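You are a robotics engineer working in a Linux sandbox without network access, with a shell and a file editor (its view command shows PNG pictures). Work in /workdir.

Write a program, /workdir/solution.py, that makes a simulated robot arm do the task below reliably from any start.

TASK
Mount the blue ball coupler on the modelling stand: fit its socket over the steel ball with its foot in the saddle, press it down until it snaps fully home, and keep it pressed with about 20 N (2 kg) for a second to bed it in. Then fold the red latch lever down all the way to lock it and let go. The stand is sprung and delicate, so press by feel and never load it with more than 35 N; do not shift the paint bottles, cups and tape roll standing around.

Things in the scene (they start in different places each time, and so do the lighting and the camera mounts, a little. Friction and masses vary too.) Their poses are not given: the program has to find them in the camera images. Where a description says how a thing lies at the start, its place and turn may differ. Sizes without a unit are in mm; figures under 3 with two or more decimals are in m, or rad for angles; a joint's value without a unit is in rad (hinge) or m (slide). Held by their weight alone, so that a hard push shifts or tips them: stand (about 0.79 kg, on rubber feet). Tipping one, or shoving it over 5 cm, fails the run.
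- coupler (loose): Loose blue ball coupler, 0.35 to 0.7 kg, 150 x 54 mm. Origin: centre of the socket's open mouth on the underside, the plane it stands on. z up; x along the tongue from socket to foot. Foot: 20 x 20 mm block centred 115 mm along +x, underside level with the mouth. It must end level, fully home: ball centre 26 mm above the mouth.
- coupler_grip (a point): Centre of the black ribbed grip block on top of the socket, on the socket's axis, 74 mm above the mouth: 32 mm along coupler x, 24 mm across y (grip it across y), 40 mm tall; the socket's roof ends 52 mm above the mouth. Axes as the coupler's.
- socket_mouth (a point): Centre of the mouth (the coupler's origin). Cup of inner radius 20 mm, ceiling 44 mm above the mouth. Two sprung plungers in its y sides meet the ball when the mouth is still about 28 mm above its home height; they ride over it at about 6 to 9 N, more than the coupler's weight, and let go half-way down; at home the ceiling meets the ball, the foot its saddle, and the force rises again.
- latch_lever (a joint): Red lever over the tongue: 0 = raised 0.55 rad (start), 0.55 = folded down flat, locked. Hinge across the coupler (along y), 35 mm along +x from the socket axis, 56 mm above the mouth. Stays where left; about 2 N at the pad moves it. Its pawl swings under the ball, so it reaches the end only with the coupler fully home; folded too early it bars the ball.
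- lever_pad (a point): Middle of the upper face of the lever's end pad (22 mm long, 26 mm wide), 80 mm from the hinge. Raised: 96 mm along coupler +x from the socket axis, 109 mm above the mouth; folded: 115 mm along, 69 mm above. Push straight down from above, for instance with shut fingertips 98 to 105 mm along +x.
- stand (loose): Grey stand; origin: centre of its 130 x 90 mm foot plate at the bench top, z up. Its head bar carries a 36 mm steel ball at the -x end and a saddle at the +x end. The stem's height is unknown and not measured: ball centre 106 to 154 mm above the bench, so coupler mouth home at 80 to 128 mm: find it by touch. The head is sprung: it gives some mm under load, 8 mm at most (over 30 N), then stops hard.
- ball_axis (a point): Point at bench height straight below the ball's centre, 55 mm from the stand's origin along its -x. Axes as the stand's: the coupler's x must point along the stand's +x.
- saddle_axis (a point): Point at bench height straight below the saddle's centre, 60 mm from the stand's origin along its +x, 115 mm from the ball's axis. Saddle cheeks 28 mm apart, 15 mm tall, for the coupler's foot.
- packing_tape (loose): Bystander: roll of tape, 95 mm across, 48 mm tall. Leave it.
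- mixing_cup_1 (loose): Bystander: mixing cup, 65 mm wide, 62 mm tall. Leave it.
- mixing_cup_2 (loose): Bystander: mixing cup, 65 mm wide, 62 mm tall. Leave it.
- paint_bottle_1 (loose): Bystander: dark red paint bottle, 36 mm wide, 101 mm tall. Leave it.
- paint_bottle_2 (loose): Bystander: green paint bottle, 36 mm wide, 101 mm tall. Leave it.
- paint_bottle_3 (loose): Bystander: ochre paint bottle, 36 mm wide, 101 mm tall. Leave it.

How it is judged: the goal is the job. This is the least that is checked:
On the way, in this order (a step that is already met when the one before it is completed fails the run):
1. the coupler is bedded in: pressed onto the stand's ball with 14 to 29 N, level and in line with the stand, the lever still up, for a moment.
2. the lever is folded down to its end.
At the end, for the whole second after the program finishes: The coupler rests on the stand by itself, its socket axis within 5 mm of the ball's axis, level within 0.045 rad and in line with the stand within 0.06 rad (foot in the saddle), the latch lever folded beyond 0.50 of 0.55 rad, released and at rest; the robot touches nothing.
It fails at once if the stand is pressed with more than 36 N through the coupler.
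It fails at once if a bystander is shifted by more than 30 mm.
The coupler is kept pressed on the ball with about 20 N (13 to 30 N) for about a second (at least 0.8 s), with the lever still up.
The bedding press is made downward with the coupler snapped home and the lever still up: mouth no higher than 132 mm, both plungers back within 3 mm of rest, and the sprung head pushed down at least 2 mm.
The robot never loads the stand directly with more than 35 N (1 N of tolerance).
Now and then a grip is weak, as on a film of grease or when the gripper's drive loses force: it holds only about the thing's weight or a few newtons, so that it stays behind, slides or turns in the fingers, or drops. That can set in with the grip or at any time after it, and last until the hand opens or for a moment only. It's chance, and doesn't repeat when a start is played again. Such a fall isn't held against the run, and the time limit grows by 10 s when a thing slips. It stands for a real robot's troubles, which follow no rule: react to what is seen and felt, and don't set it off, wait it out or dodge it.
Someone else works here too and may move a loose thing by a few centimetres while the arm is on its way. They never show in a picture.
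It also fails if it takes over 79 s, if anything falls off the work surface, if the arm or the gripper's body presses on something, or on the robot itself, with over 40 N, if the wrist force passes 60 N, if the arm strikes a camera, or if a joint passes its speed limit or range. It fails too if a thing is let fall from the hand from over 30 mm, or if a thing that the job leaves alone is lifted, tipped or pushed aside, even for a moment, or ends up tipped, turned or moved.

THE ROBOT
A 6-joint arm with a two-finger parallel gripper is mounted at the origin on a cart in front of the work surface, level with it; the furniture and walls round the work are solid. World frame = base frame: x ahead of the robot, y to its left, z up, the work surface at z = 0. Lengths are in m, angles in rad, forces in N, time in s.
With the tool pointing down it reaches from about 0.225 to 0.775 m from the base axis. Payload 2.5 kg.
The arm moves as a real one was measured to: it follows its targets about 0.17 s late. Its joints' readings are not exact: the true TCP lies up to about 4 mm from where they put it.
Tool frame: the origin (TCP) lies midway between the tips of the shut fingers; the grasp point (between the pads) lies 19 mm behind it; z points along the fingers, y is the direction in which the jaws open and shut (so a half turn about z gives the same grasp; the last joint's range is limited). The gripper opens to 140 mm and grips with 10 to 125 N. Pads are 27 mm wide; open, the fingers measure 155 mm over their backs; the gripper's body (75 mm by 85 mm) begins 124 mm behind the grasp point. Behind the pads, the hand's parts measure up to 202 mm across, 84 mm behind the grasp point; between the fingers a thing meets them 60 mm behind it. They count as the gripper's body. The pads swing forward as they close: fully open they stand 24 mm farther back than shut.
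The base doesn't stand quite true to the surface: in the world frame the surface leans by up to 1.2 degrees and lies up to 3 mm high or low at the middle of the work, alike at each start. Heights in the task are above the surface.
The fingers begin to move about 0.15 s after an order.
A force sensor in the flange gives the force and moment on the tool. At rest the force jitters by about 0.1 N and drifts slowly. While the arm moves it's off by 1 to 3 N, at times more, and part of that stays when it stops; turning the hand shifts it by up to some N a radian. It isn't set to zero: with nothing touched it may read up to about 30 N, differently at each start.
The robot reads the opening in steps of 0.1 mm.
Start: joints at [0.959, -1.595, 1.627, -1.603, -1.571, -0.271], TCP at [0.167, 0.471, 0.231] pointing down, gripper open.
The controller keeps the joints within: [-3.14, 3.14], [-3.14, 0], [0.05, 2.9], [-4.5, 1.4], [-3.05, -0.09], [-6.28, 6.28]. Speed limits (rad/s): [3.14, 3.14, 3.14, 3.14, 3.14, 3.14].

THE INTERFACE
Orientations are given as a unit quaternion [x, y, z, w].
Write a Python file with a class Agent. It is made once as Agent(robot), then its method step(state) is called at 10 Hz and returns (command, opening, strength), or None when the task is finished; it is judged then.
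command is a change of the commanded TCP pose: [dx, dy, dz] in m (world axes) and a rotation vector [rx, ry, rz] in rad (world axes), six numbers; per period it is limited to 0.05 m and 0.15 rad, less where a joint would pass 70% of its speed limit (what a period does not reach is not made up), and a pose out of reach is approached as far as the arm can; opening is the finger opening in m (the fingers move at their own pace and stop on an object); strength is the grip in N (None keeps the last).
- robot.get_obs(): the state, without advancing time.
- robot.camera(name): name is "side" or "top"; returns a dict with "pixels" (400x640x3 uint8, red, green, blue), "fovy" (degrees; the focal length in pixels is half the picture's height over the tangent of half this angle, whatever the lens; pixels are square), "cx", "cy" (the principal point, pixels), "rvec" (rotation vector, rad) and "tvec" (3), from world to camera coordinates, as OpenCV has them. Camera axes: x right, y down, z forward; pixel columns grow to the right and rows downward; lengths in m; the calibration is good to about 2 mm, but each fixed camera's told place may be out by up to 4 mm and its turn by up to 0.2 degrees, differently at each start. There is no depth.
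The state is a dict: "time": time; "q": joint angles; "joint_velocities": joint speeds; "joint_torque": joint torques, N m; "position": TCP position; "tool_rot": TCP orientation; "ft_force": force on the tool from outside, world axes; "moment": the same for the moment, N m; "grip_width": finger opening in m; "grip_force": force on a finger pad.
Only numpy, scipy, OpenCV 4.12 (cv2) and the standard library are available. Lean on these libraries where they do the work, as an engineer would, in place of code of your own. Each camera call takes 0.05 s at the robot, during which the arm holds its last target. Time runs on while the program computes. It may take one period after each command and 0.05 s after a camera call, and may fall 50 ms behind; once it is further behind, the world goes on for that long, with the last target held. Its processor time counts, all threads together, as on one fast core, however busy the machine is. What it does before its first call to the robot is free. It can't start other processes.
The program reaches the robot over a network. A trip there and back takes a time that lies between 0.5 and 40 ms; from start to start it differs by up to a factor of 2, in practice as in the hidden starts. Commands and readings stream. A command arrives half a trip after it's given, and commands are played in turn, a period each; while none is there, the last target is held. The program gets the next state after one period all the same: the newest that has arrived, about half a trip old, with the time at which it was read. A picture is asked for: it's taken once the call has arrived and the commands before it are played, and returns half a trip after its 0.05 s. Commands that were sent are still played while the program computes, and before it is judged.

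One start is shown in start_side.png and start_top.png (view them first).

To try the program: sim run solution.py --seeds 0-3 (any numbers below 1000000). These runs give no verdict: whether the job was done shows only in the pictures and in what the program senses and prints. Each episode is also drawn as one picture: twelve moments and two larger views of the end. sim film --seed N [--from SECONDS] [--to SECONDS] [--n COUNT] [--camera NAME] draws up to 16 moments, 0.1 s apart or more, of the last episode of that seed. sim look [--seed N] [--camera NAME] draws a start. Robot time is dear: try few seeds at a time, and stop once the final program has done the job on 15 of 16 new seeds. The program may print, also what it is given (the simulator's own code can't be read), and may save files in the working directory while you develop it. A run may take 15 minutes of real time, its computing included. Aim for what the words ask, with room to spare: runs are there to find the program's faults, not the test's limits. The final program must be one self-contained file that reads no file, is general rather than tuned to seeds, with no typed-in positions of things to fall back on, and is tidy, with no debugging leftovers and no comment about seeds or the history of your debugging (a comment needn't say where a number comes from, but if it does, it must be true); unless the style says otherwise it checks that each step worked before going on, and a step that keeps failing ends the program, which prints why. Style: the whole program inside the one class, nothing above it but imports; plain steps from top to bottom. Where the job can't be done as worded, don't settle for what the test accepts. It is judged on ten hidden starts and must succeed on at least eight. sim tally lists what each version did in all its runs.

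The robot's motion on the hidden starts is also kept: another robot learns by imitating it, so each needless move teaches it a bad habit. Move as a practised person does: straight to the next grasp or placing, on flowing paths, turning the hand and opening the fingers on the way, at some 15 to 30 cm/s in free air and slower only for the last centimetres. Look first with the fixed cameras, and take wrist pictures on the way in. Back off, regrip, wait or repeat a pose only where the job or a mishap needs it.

View /workdir/start_side.png

View /workdir/start_top.png

```bash
cd /workdir; ls -la; sim --help; sim run --help; sim look --help; sim film --help; python3 -V; nproc
```

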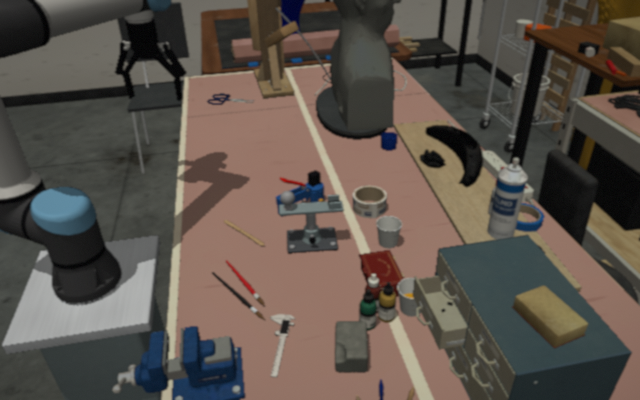

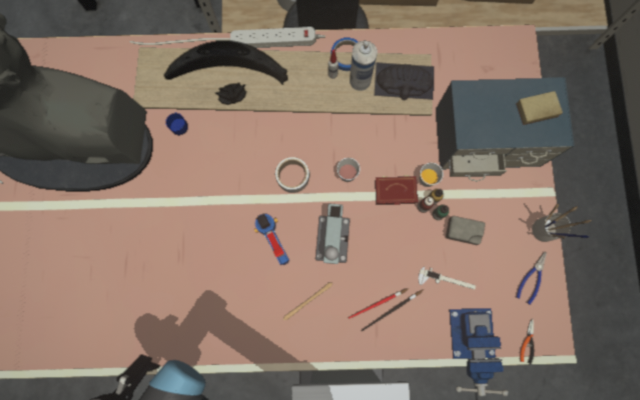

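```text
total 568
drwxr-xr-x  3 agent agent   4096 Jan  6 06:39 .
drwxr-xr-x 23 root  root    4096 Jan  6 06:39 ..
drwxr-xr-x  2 agent agent   4096 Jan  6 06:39 pics
-rw-r--r--  1 agent agent 313383 Jan  1  1970 start_side.png
-rw-r--r--  1 agent agent 250055 Jan  1  1970 start_top.png
usage: sim [-h] {run,look,film,tally} ...

positional arguments:
  {run,look,film,tally}

options:
  -h, --help            show this help message and exit
usage: sim run [-h] [--seeds SEEDS] [--film] program

positional arguments:
  program

options:
  -h, --help     show this help message and exit
  --seeds SEEDS
  --film
usage: sim look [-h] [--seed SEED] [--camera CAMERA]

options:
  -h, --help       show this help message and exit
  --seed SEED
  --camera CAMERA
usage: sim film [-h] [--seed SEED] [--from START] [--to STOP] [--n N]
                [--camera CAMERA]

options:
  -h, --help       show this help message and exit
  --seed SEED
  --from START
  --to STOP
  --n N
  --camera CAMERA
Python 3.13.15
4
```

```bash
cd /workdir; sim look --seed 1; sim look --seed 2 --camera top; ls pics; mkdir -p data
cat > grab.py <<'E'
import numpy as np, time, os
class Agent:
    def __init__(s, robot):
        s.r=robot
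    def step(s, st):
        d={}
        for n in ("top","side"):
            c=s.r.camera(n)
            for k,v in c.items(): d[n+"_"+k]=np.array(v)
            print(n,{k:v for k,v in c.items() if k!="pixels"})
        d["top2"]=s.r.camera("top")["pixels"]
        print(st)
        i=len(os.listdir("/workdir/data"))
        np.savez("/workdir/data/g%d.npz"%i,**d)
        return None
E
sim run grab.py --seeds 0-1; ls data pics; sim tally
```

```text
picture: /workdir/pics/look_1.png
picture: /workdir/pics/look_2.png
look_1.png
look_2.png
seed 0: ran (1.53 s)
  peaks (forces smoothed over 0.04 s; joint_speed as a share of its limit): {'wrist_N': 0.02, 'joint_speed': 0.0}
  printed:
    top {'fovy': 44.69199058305131, 'cx': 321.9177878546563, 'cy': 207.62970912775336, 'rvec': array([ 2.11974129, -2.11247283,  0.19993813]), 'tvec': array([0.08948853, 0.62105061, 1.28492545])}
    side {'fovy': 43.06743296637617, 'cx': 322.1054194457857, 'cy': 199.54130577446938, 'rvec': array([ 2.12805058, -0.23032592,  0.114877  ]), 'tvec': array([-0.56966956,  0.18479905,  1.20114403])}
    {'time': 0.0, 'q': array([ 0.958704, -1.5945  ,  1.6272  , -1.6035  , -1.5708  , -0.271308]), 'joint_velocities': array([ 4.36487353e-04, -1.53963980e-04, -8.15385617e-04, -3.18845914e-04,
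           -7.16679525e-04,  3.18650880e-05]), 'joint_torque': array([ 3.80094578e-01, -2.32689727e+01, -2.36617249e+01, -2.65352614e+00,
           -6.78350004e-03,  1.59740295e-02]), 'position': array([0.16711549, 0.47125457, 0.23119886]), 'tool_rot': array([8.16769985e-01, 5.76963423e-01, 2.34807083e-06, 1.11030683e-06]), 'ft_force': array([ 3.23529288,  5.62669748, -9.38698347]), 'moment': array([ 0.14044429, -0.18423376, -0.06073581]), 'grip_force': 0.0, 'grip_width': 0.14003000000000002}
seed 1: ran (1.57 s)
  peaks (forces smoothed over 0.04 s; joint_speed as a share of its limit): {'wrist_N': 0.02, 'joint_speed': 0.0}
  printed:
    top {'fovy': 44.69199058305131, 'cx': 321.9177878546563, 'cy': 207.62970912775336, 'rvec': array([ 2.11064922, -2.15221317,  0.17932718]), 'tvec': array([0.08336763, 0.58905427, 1.29711997])}
    side {'fovy': 43.06743296637617, 'cx': 322.1054194457857, 'cy': 199.54130577446938, 'rvec': array([ 2.16275293, -0.20719657,  0.11182547]), 'tvec': array([-0.57615048,  0.15895838,  1.2185072 ])}
    {'time': 0.0, 'q': array([ 0.958704, -1.5945  ,  1.6272  , -1.6035  , -1.5708  , -0.271296]), 'joint_velocities': array([-1.03831801e-04,  2.26923340e-04, -7.00144856e-04, -2.61756425e-05,
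            7.86860023e-04,  7.13623778e-04]), 'joint_torque': array([  0.38877511, -23.32146384, -23.64191291,  -2.64758146,
             0.03745056,   0.03723896]), 'position': array([0.16711549, 0.47125457, 0.23119886]), 'tool_rot': array([8.16773447e-01, 5.76958522e-01, 2.34807749e-06, 1.11029274e-06]), 'ft_force': array([ 0.67448199, -5.78585158, -2.43194005]), 'moment': array([-0.05016687,  0.02863458, -0.06150671]), 'grip_force': 0.0, 'grip_width': 0.14003000000000002}
2 run
data:
g0.npz
g1.npz

pics:
look_1.png
look_2.png
version 1, grab.py: 2 runs, on seeds 0-1; peak wrist force 0 N, highest fall 0 mm, largest shift of a thing to be left alone 0 mm
The program as it stands hasn't run.
```

```bash
cd /workdir; sim run grab.py --seeds 2-11 >/dev/null; ls data
cat > crop.py <<'E'
import numpy as np, cv2
from scipy.spatial.transform import Rotation as R
def cam(d,n):
    f=200/np.tan(np.radians(d[n+'_fovy'])/2)
    return f,float(d[n+'_cx']),float(d[n+'_cy']),R.from_rotvec(d[n+'_rvec']).as_matrix(),d[n+'_tvec']
def proj(c,P):
    X=np.asarray(P)@c[3].T+c[4]; return X[...,:2]/X[...,2:]*c[0]+[c[1],c[2]]
if __name__=="__main__":
  for n in('top','side'):
    T=[]
    for i in range(12):
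        d=np.load(f'data/g{i}.npz');c=cam(d,n)
        if i==0: print(-c[3].T@c[4])
        u,v=proj(c,[.52,.05,.05]).astype(int)
        T.append(cv2.resize(d[n+'_pixels'][v-80:v+80,u-110:u+110,::-1],None,fx=2.2,fy=2.2,interpolation=cv2.INTER_CUBIC))
    cv2.imwrite(f'pics/{n}.png',np.vstack([np.hstack(T[k:k+4]) for k in(0,4,8)]))
E
python3 crop.py
```

View /workdir/pics/top.png

View /workdir/pics/side.png

```text
g0.npz
g1.npz
g10.npz
g11.npz
g2.npz
g3.npz
g4.npz
g5.npz
g6.npz
g7.npz
g8.npz
g9.npz
[0.36241813 0.07105485 1.3784265 ]
[ 0.38931622 -1.00897788  0.81998381]
```

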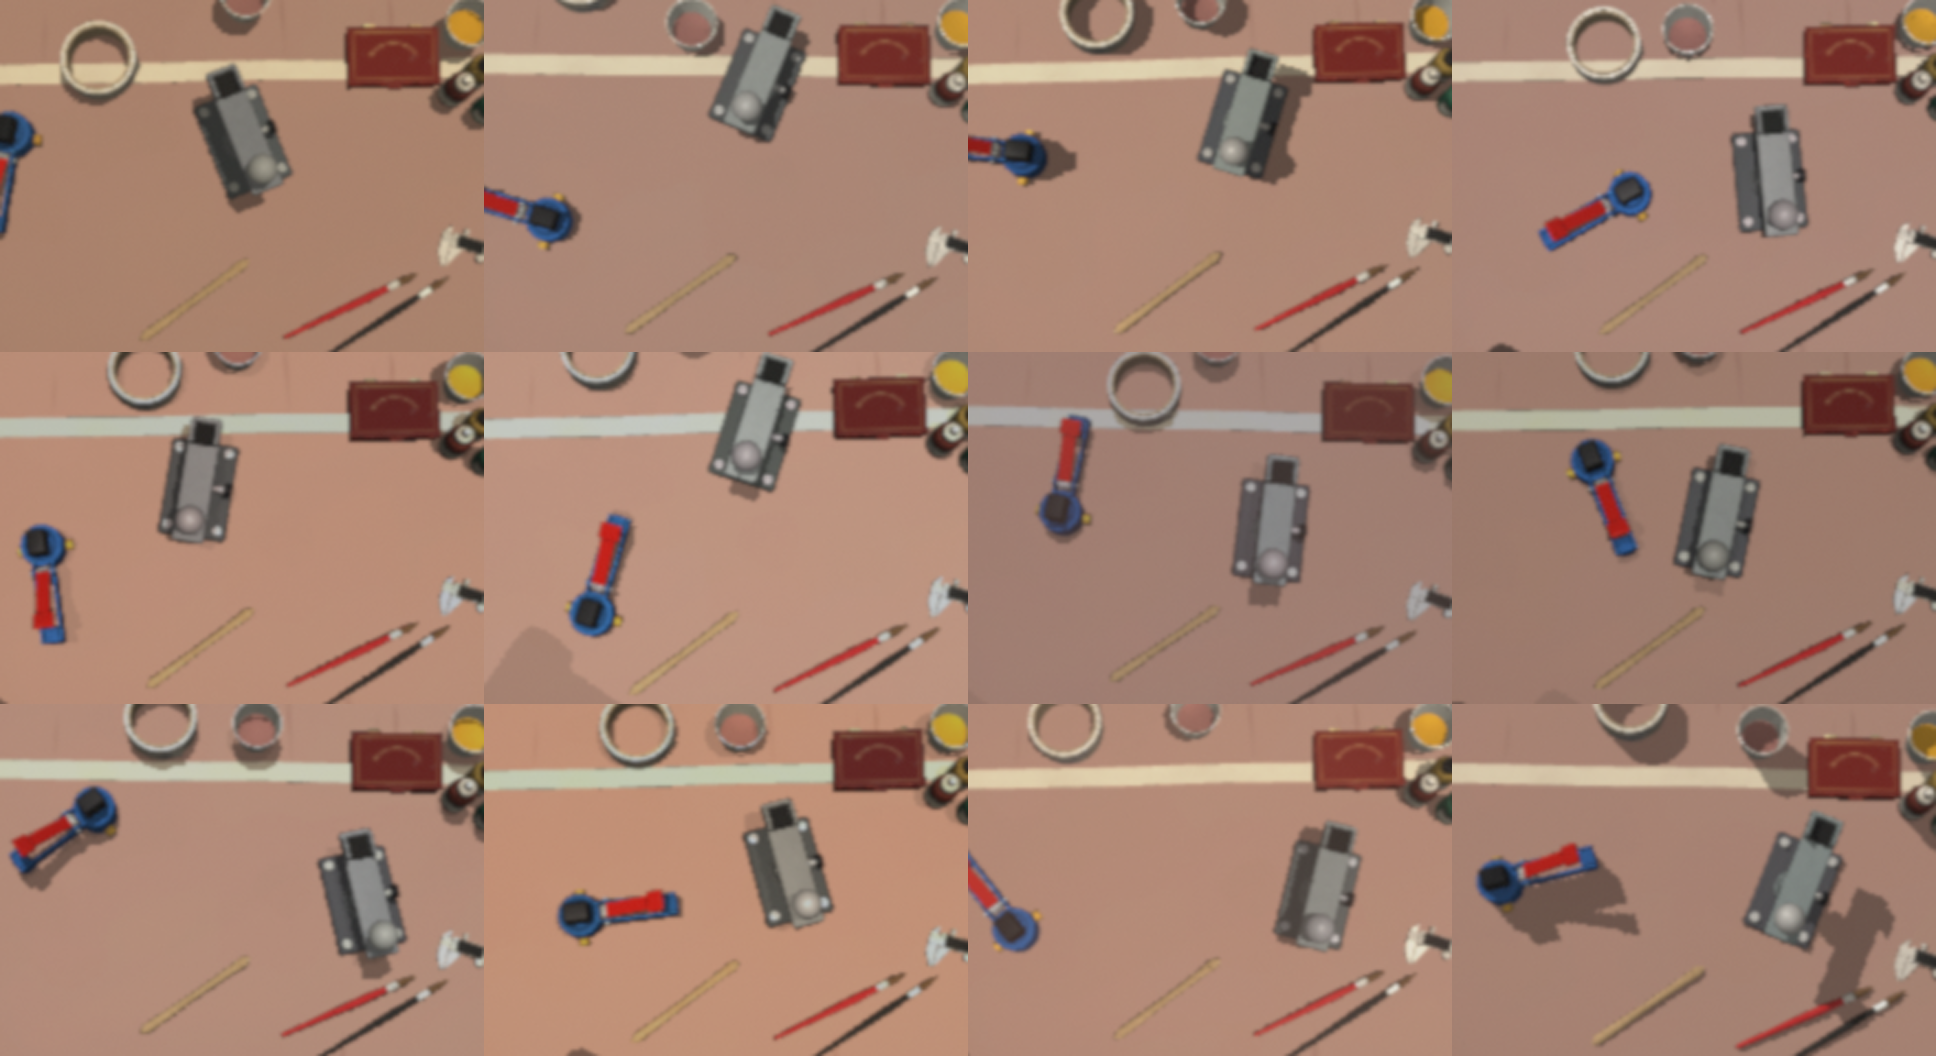

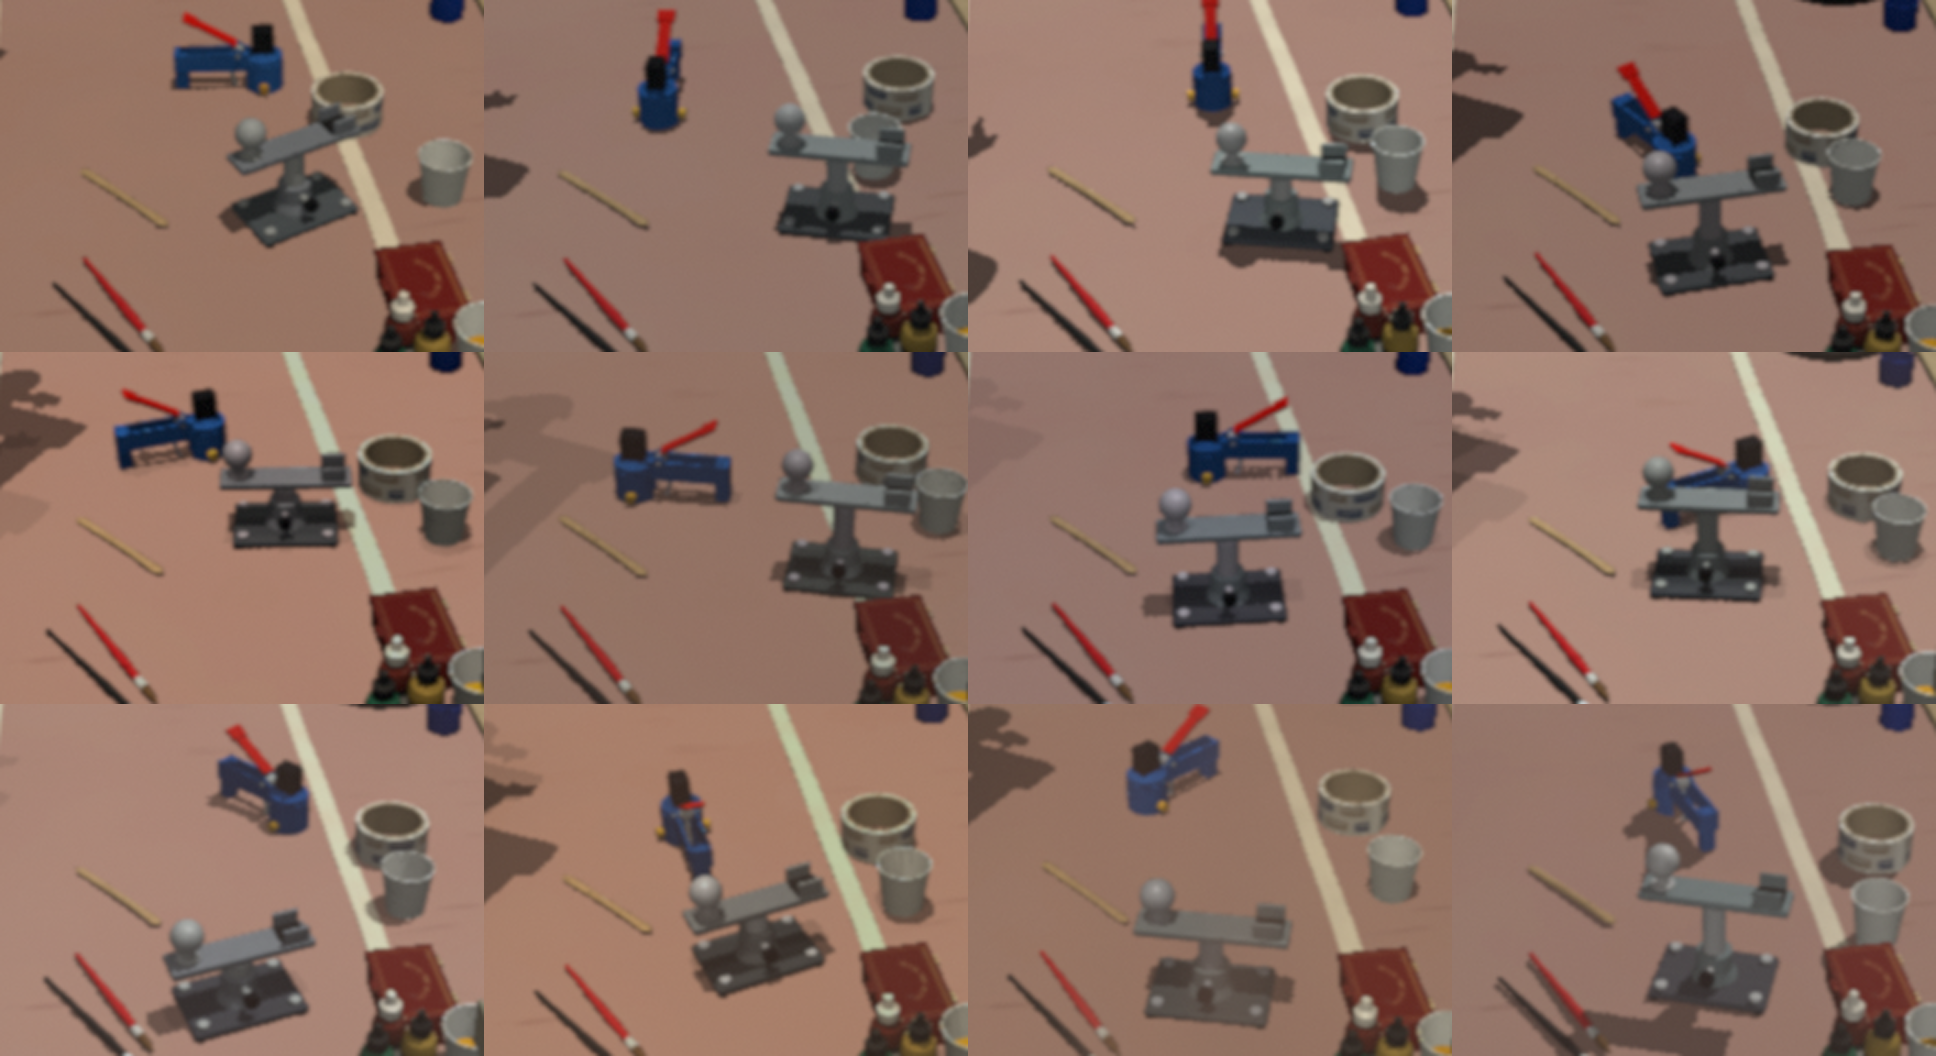

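```bash
cd /workdir; cat > z.py <<'E'
import numpy as np, cv2
from crop import *
def z(i,n,px,py,w=45,h=40,s=8):
    d=np.load(f'data/g{i}.npz');c=cam(d,n)
    u,v=proj(c,[.52,.05,.05]).astype(int)
    u=u-110+int((px%484)/2.2);v=v-80+int((py%352)/2.2)
    return cv2.resize(np.clip(d[n+'_pixels'][v-h:v+h,u-w:u+w,::-1]*1.4,0,255).astype('u1'),None,fx=s,fy=s,interpolation=cv2.INTER_LANCZOS4)
cv2.imwrite('pics/z1.png',np.vstack([np.hstack([z(6,'side',1230,555,s=7),z(8,'side',240,970,s=7),z(11,'side',1715,930,s=7)]),np.hstack([z(6,'top',1270,520,s=7),z(8,'top',360,900,s=7),z(11,'top',1795,885,s=7)])]))
k=dict(w=32,h=30,s=10)
cv2.imwrite('pics/z2.png',np.vstack([np.hstack([z(6,'side',1245,440,**k),z(5,'side',670,460,**k),z(2,'side',1210,60,**k)]),np.hstack([z(9,'top',620,915,**k),z(5,'top',600,575,**k),z(7,'top',1605,495,**k)])]))
E
python3 z.py
```

View /workdir/pics/z1.png

View /workdir/pics/z2.png

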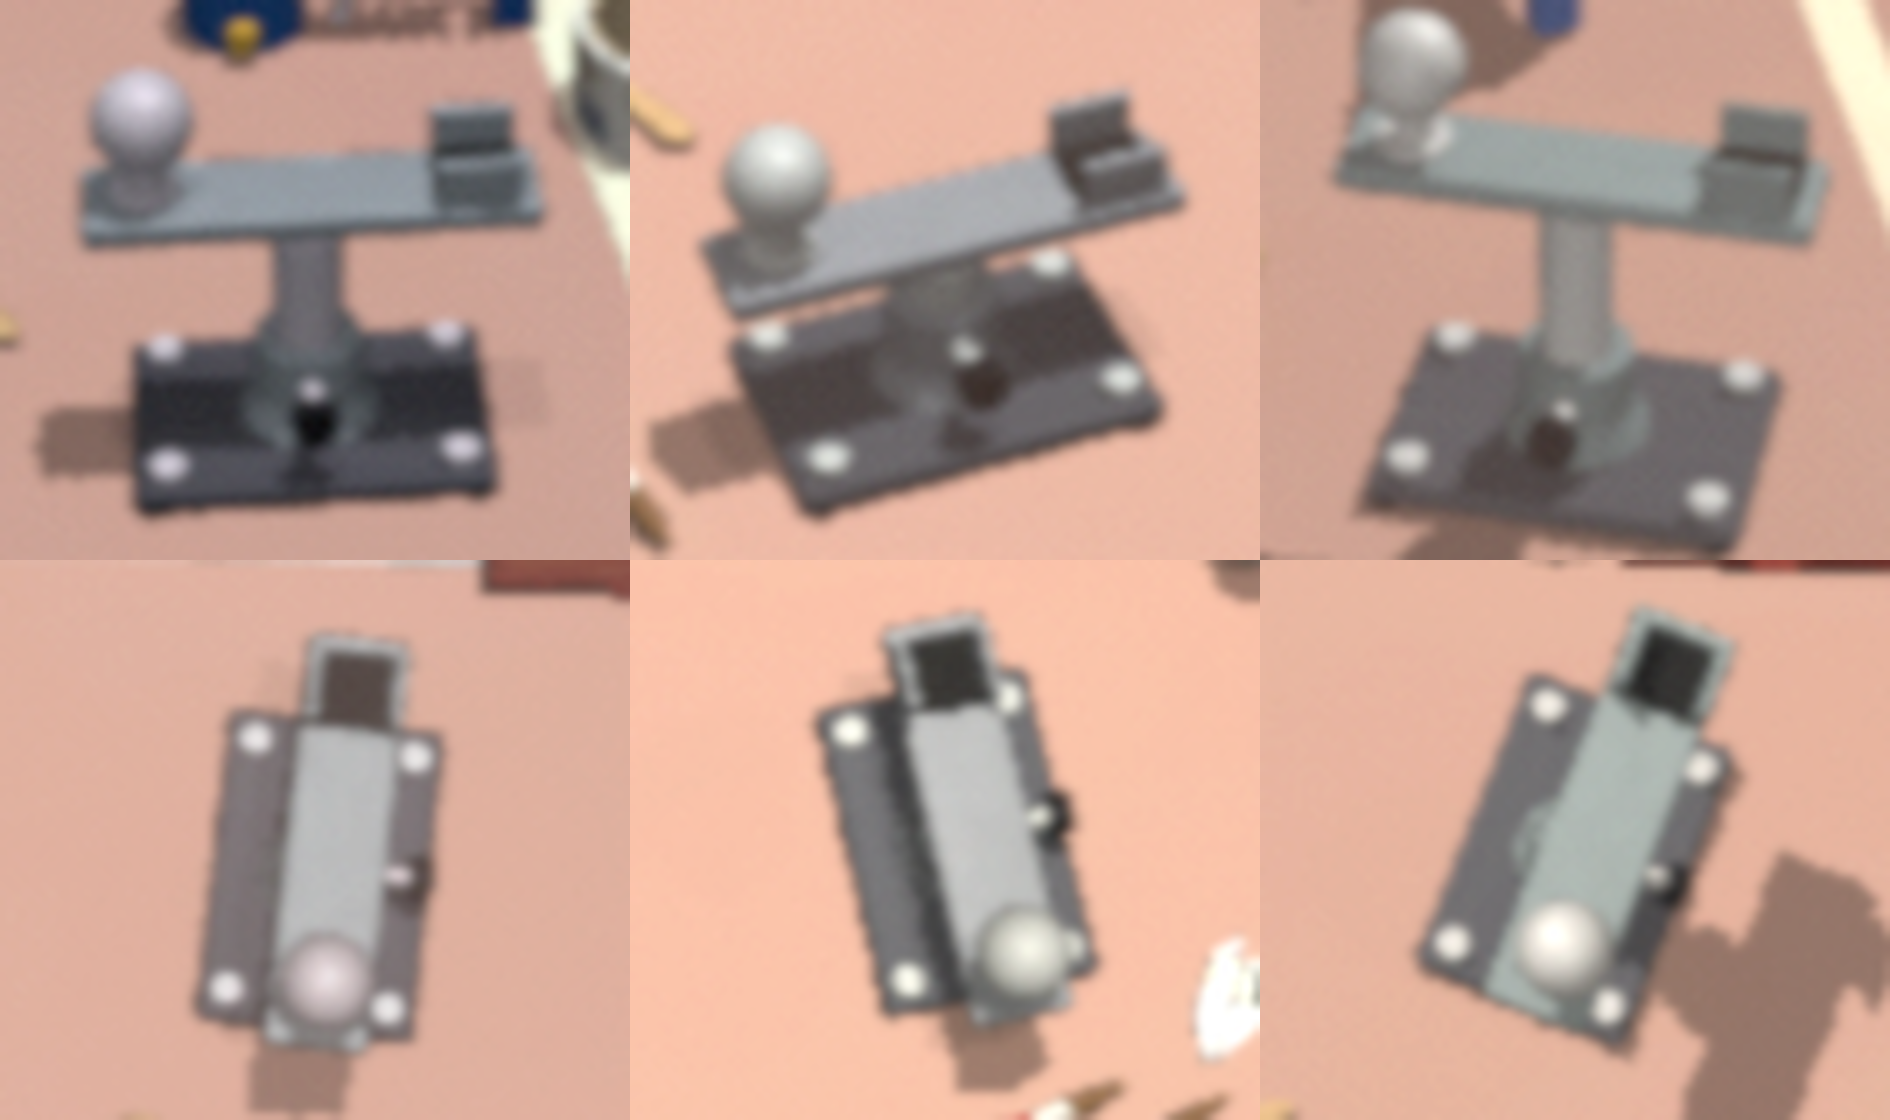

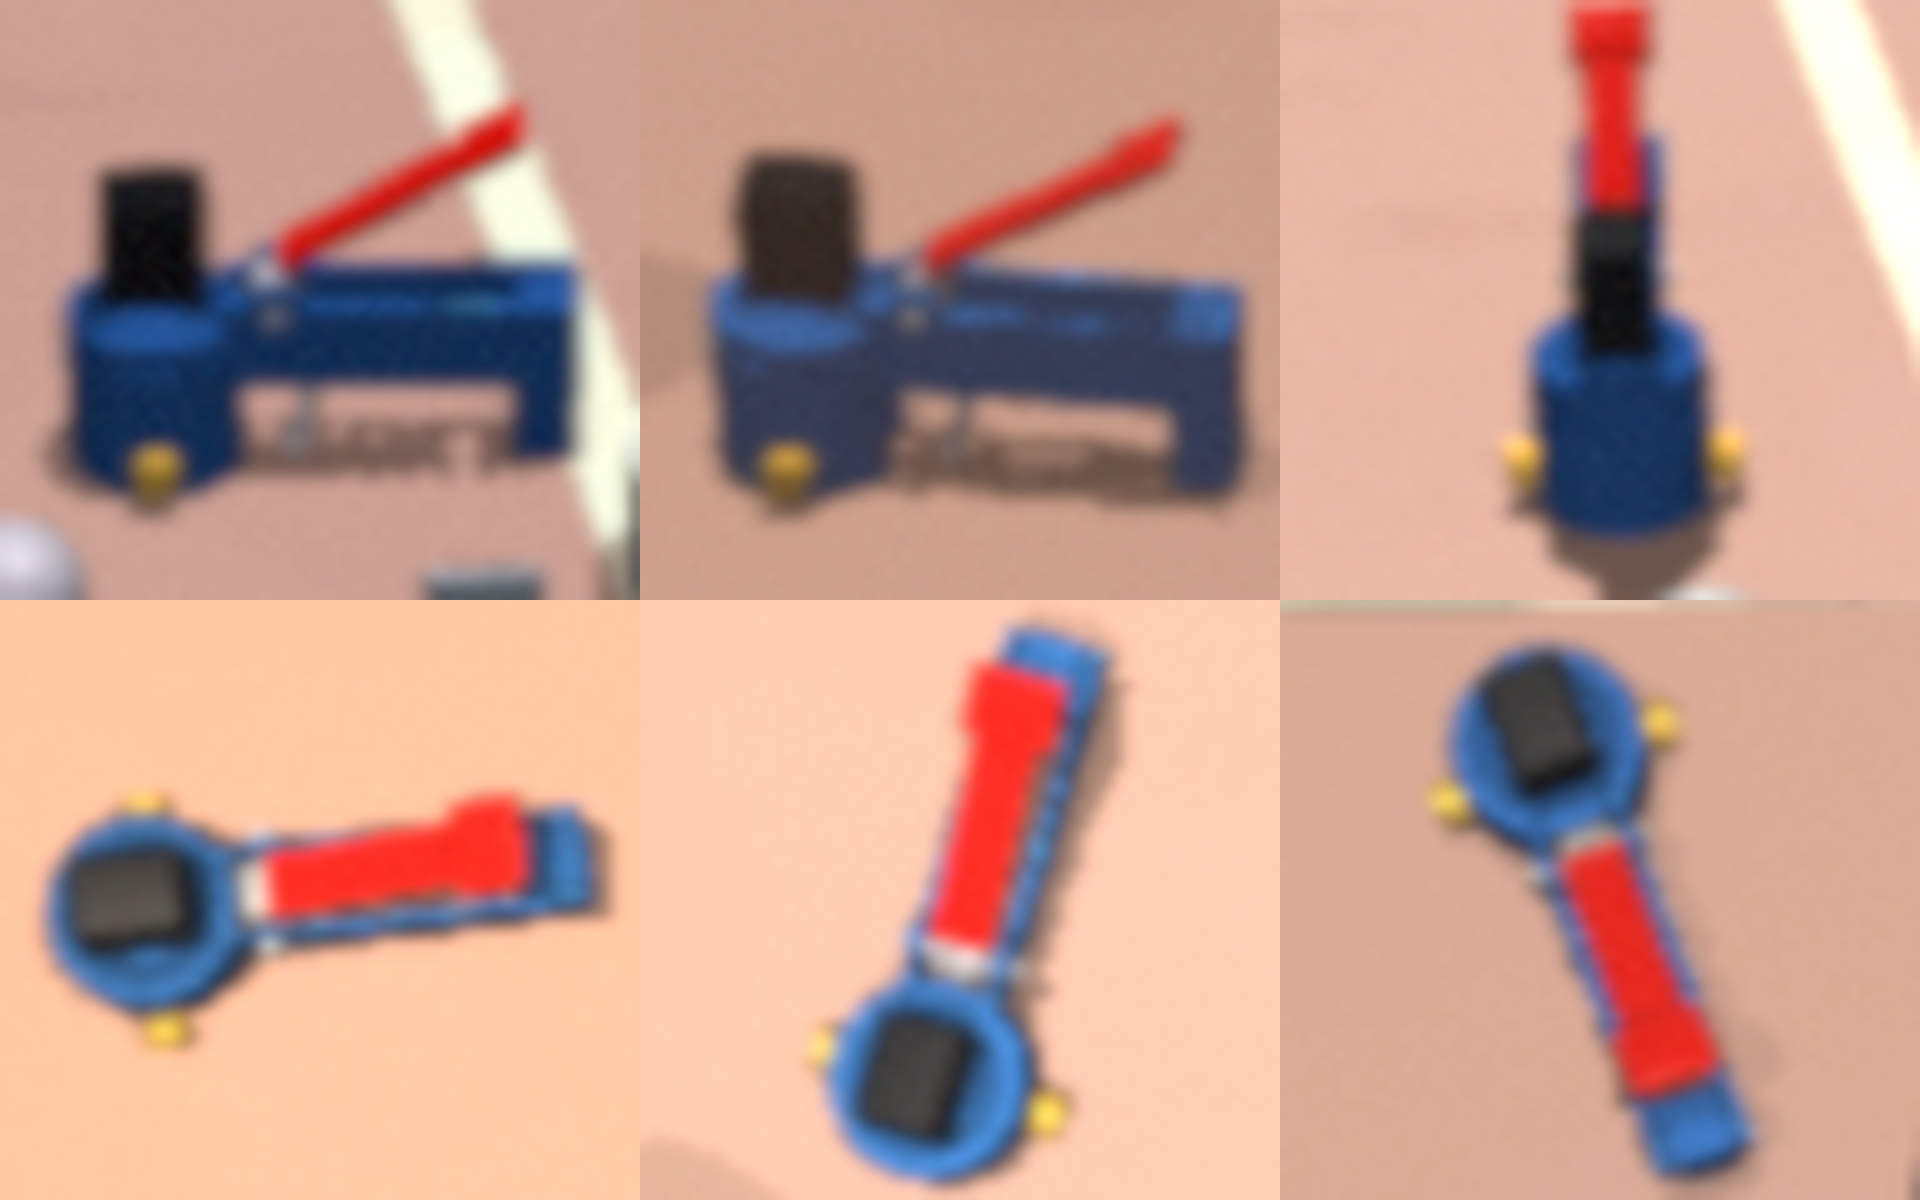

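```bash
cd /workdir; cat > cls.py <<'E'
import numpy as np, cv2
from crop import *
def classes(px,c):
    g=np.stack(np.meshgrid(np.linspace(.3,.65,15),np.linspace(-.2,.35,15),[0]),-1).reshape(-1,3)
    uv=proj(c,g).astype(int)
    img=px.astype('f4')
    black=np.percentile(img[::4,::4].reshape(-1,3),0.5,axis=0)
    bench=np.median(img[uv[:,1].clip(0,399),uv[:,0]],0)
    print(black,bench,(bench-black)/(bench-black)[0])
    n=((img-black)/(bench-black)).astype('f4')
    r,gg,b=cv2.split(n)
    lum=(r+gg+b)/3
    ramp=lambda v,a,b:np.clip((v-a)/(b-a),0,1)
    blue=ramp((b-r)/(b+r+.15),.35,.55)
    red=ramp((r-gg)/(r+gg+.15),.2,.45)
    grey=ramp((b-r)/(b+r+.05),.05,.12)*(1-blue)
    dark=ramp(lum,.65,.4)*(1-blue)*(1-red)
    spot=ramp(cv2.GaussianBlur(lum,(0,0),.8)-cv2.GaussianBlur(lum,(0,0),2.5),.05,.3)
    return np.dstack([blue,spot,red]),np.dstack([grey*(1-dark),dark,0*dark])
for n in('top','side'):
    T=[];U=[]
    for i in range(12):
        d=np.load(f'data/g{i}.npz');c=cam(d,n)
        u,v=proj(c,[.5,.1,.05]).astype(int)
        a,b=classes(d[n+'_pixels'],c)
        T.append(cv2.resize(np.vstack([x[v-70:v+70,u-110:u+110] for x in (a,b)])*255,None,fx=1.4,fy=1.4))
    cv2.imwrite(f'pics/{n}.png',np.vstack([np.hstack(T[k:k+6]) for k in(0,6)]))
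cv2.imwrite('pics/top.png',np.vstack([cv2.imread('pics/top.png'),cv2.imread('pics/side.png')]))
d=np.load('data/g0.npz');print(np.std(d['top2'].astype(float)-d['top_pixels']))
E
python3 cls.py
```

View /workdir/pics/top.png

```text
[19. 19. 18.] [169. 130. 108.] [1.   0.74 0.6 ]
[21. 21. 21.] [171. 134. 118.] [1.         0.75333333 0.64666665]
[18. 18. 18.] [175. 136. 118.] [1.         0.75159234 0.6369427 ]
[20.       19.994995 20.      ] [169. 133. 119.] [1.         0.75842285 0.66442955]
[16. 15. 15.] [186. 141. 119.] [1.        0.7411765 0.6117647]
[17. 18. 17.] [189. 147. 128.] [1.         0.75       0.64534885]
[19. 19. 19.] [160. 126. 114.] [1.         0.75886524 0.67375886]
[15. 15. 15.] [156. 122. 108.] [1.         0.75886524 0.65957445]
[17. 17. 17.] [179. 139. 122.] [1.         0.75308645 0.6481481 ]
[17. 17. 16.] [193. 145. 119.] [1.         0.72727275 0.58522725]
[27. 26. 26.] [180. 138. 119.] [1.         0.73202616 0.60784316]
[18. 18. 19.] [165. 129. 114.] [1.         0.75510204 0.64625853]
[7. 8. 8.] [151. 116.  99.] [1.        0.75      0.6319444]
[7. 8. 9.] [146. 116. 104.] [1.         0.77697843 0.68345326]
[7. 8. 9.] [168. 133. 119.] [1.        0.7763975 0.6832298]
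[6. 6. 7.] [144. 112. 101.] [1.         0.76811594 0.68115944]
[3. 4. 4.] [171. 128. 110.] [1.         0.7380952  0.63095236]
[11. 10.  8.] [146. 113.  99.] [1.         0.76296294 0.67407405]
[4. 5. 5.] [147. 116. 107.] [1.        0.7762238 0.7132867]
[7. 8. 7.] [172. 137. 123.] [1.        0.7818182 0.7030303]
[17. 16. 14.] [171. 133. 119.] [1.         0.75974023 0.6818182 ]
[16. 14. 12.] [169. 127. 106.] [1.        0.7385621 0.6143791]
[20. 18. 16.] [149. 115.  99.] [1.         0.751938   0.64341086]
[11. 11. 11.] [149. 117. 105.] [1.         0.76811594 0.68115944]
0.6934327031794105
[ WARN:0@1.729] global loadsave.cpp:1063 imwrite_ Unsupported depth image for selected encoder is fallbacked to CV_8U.
```

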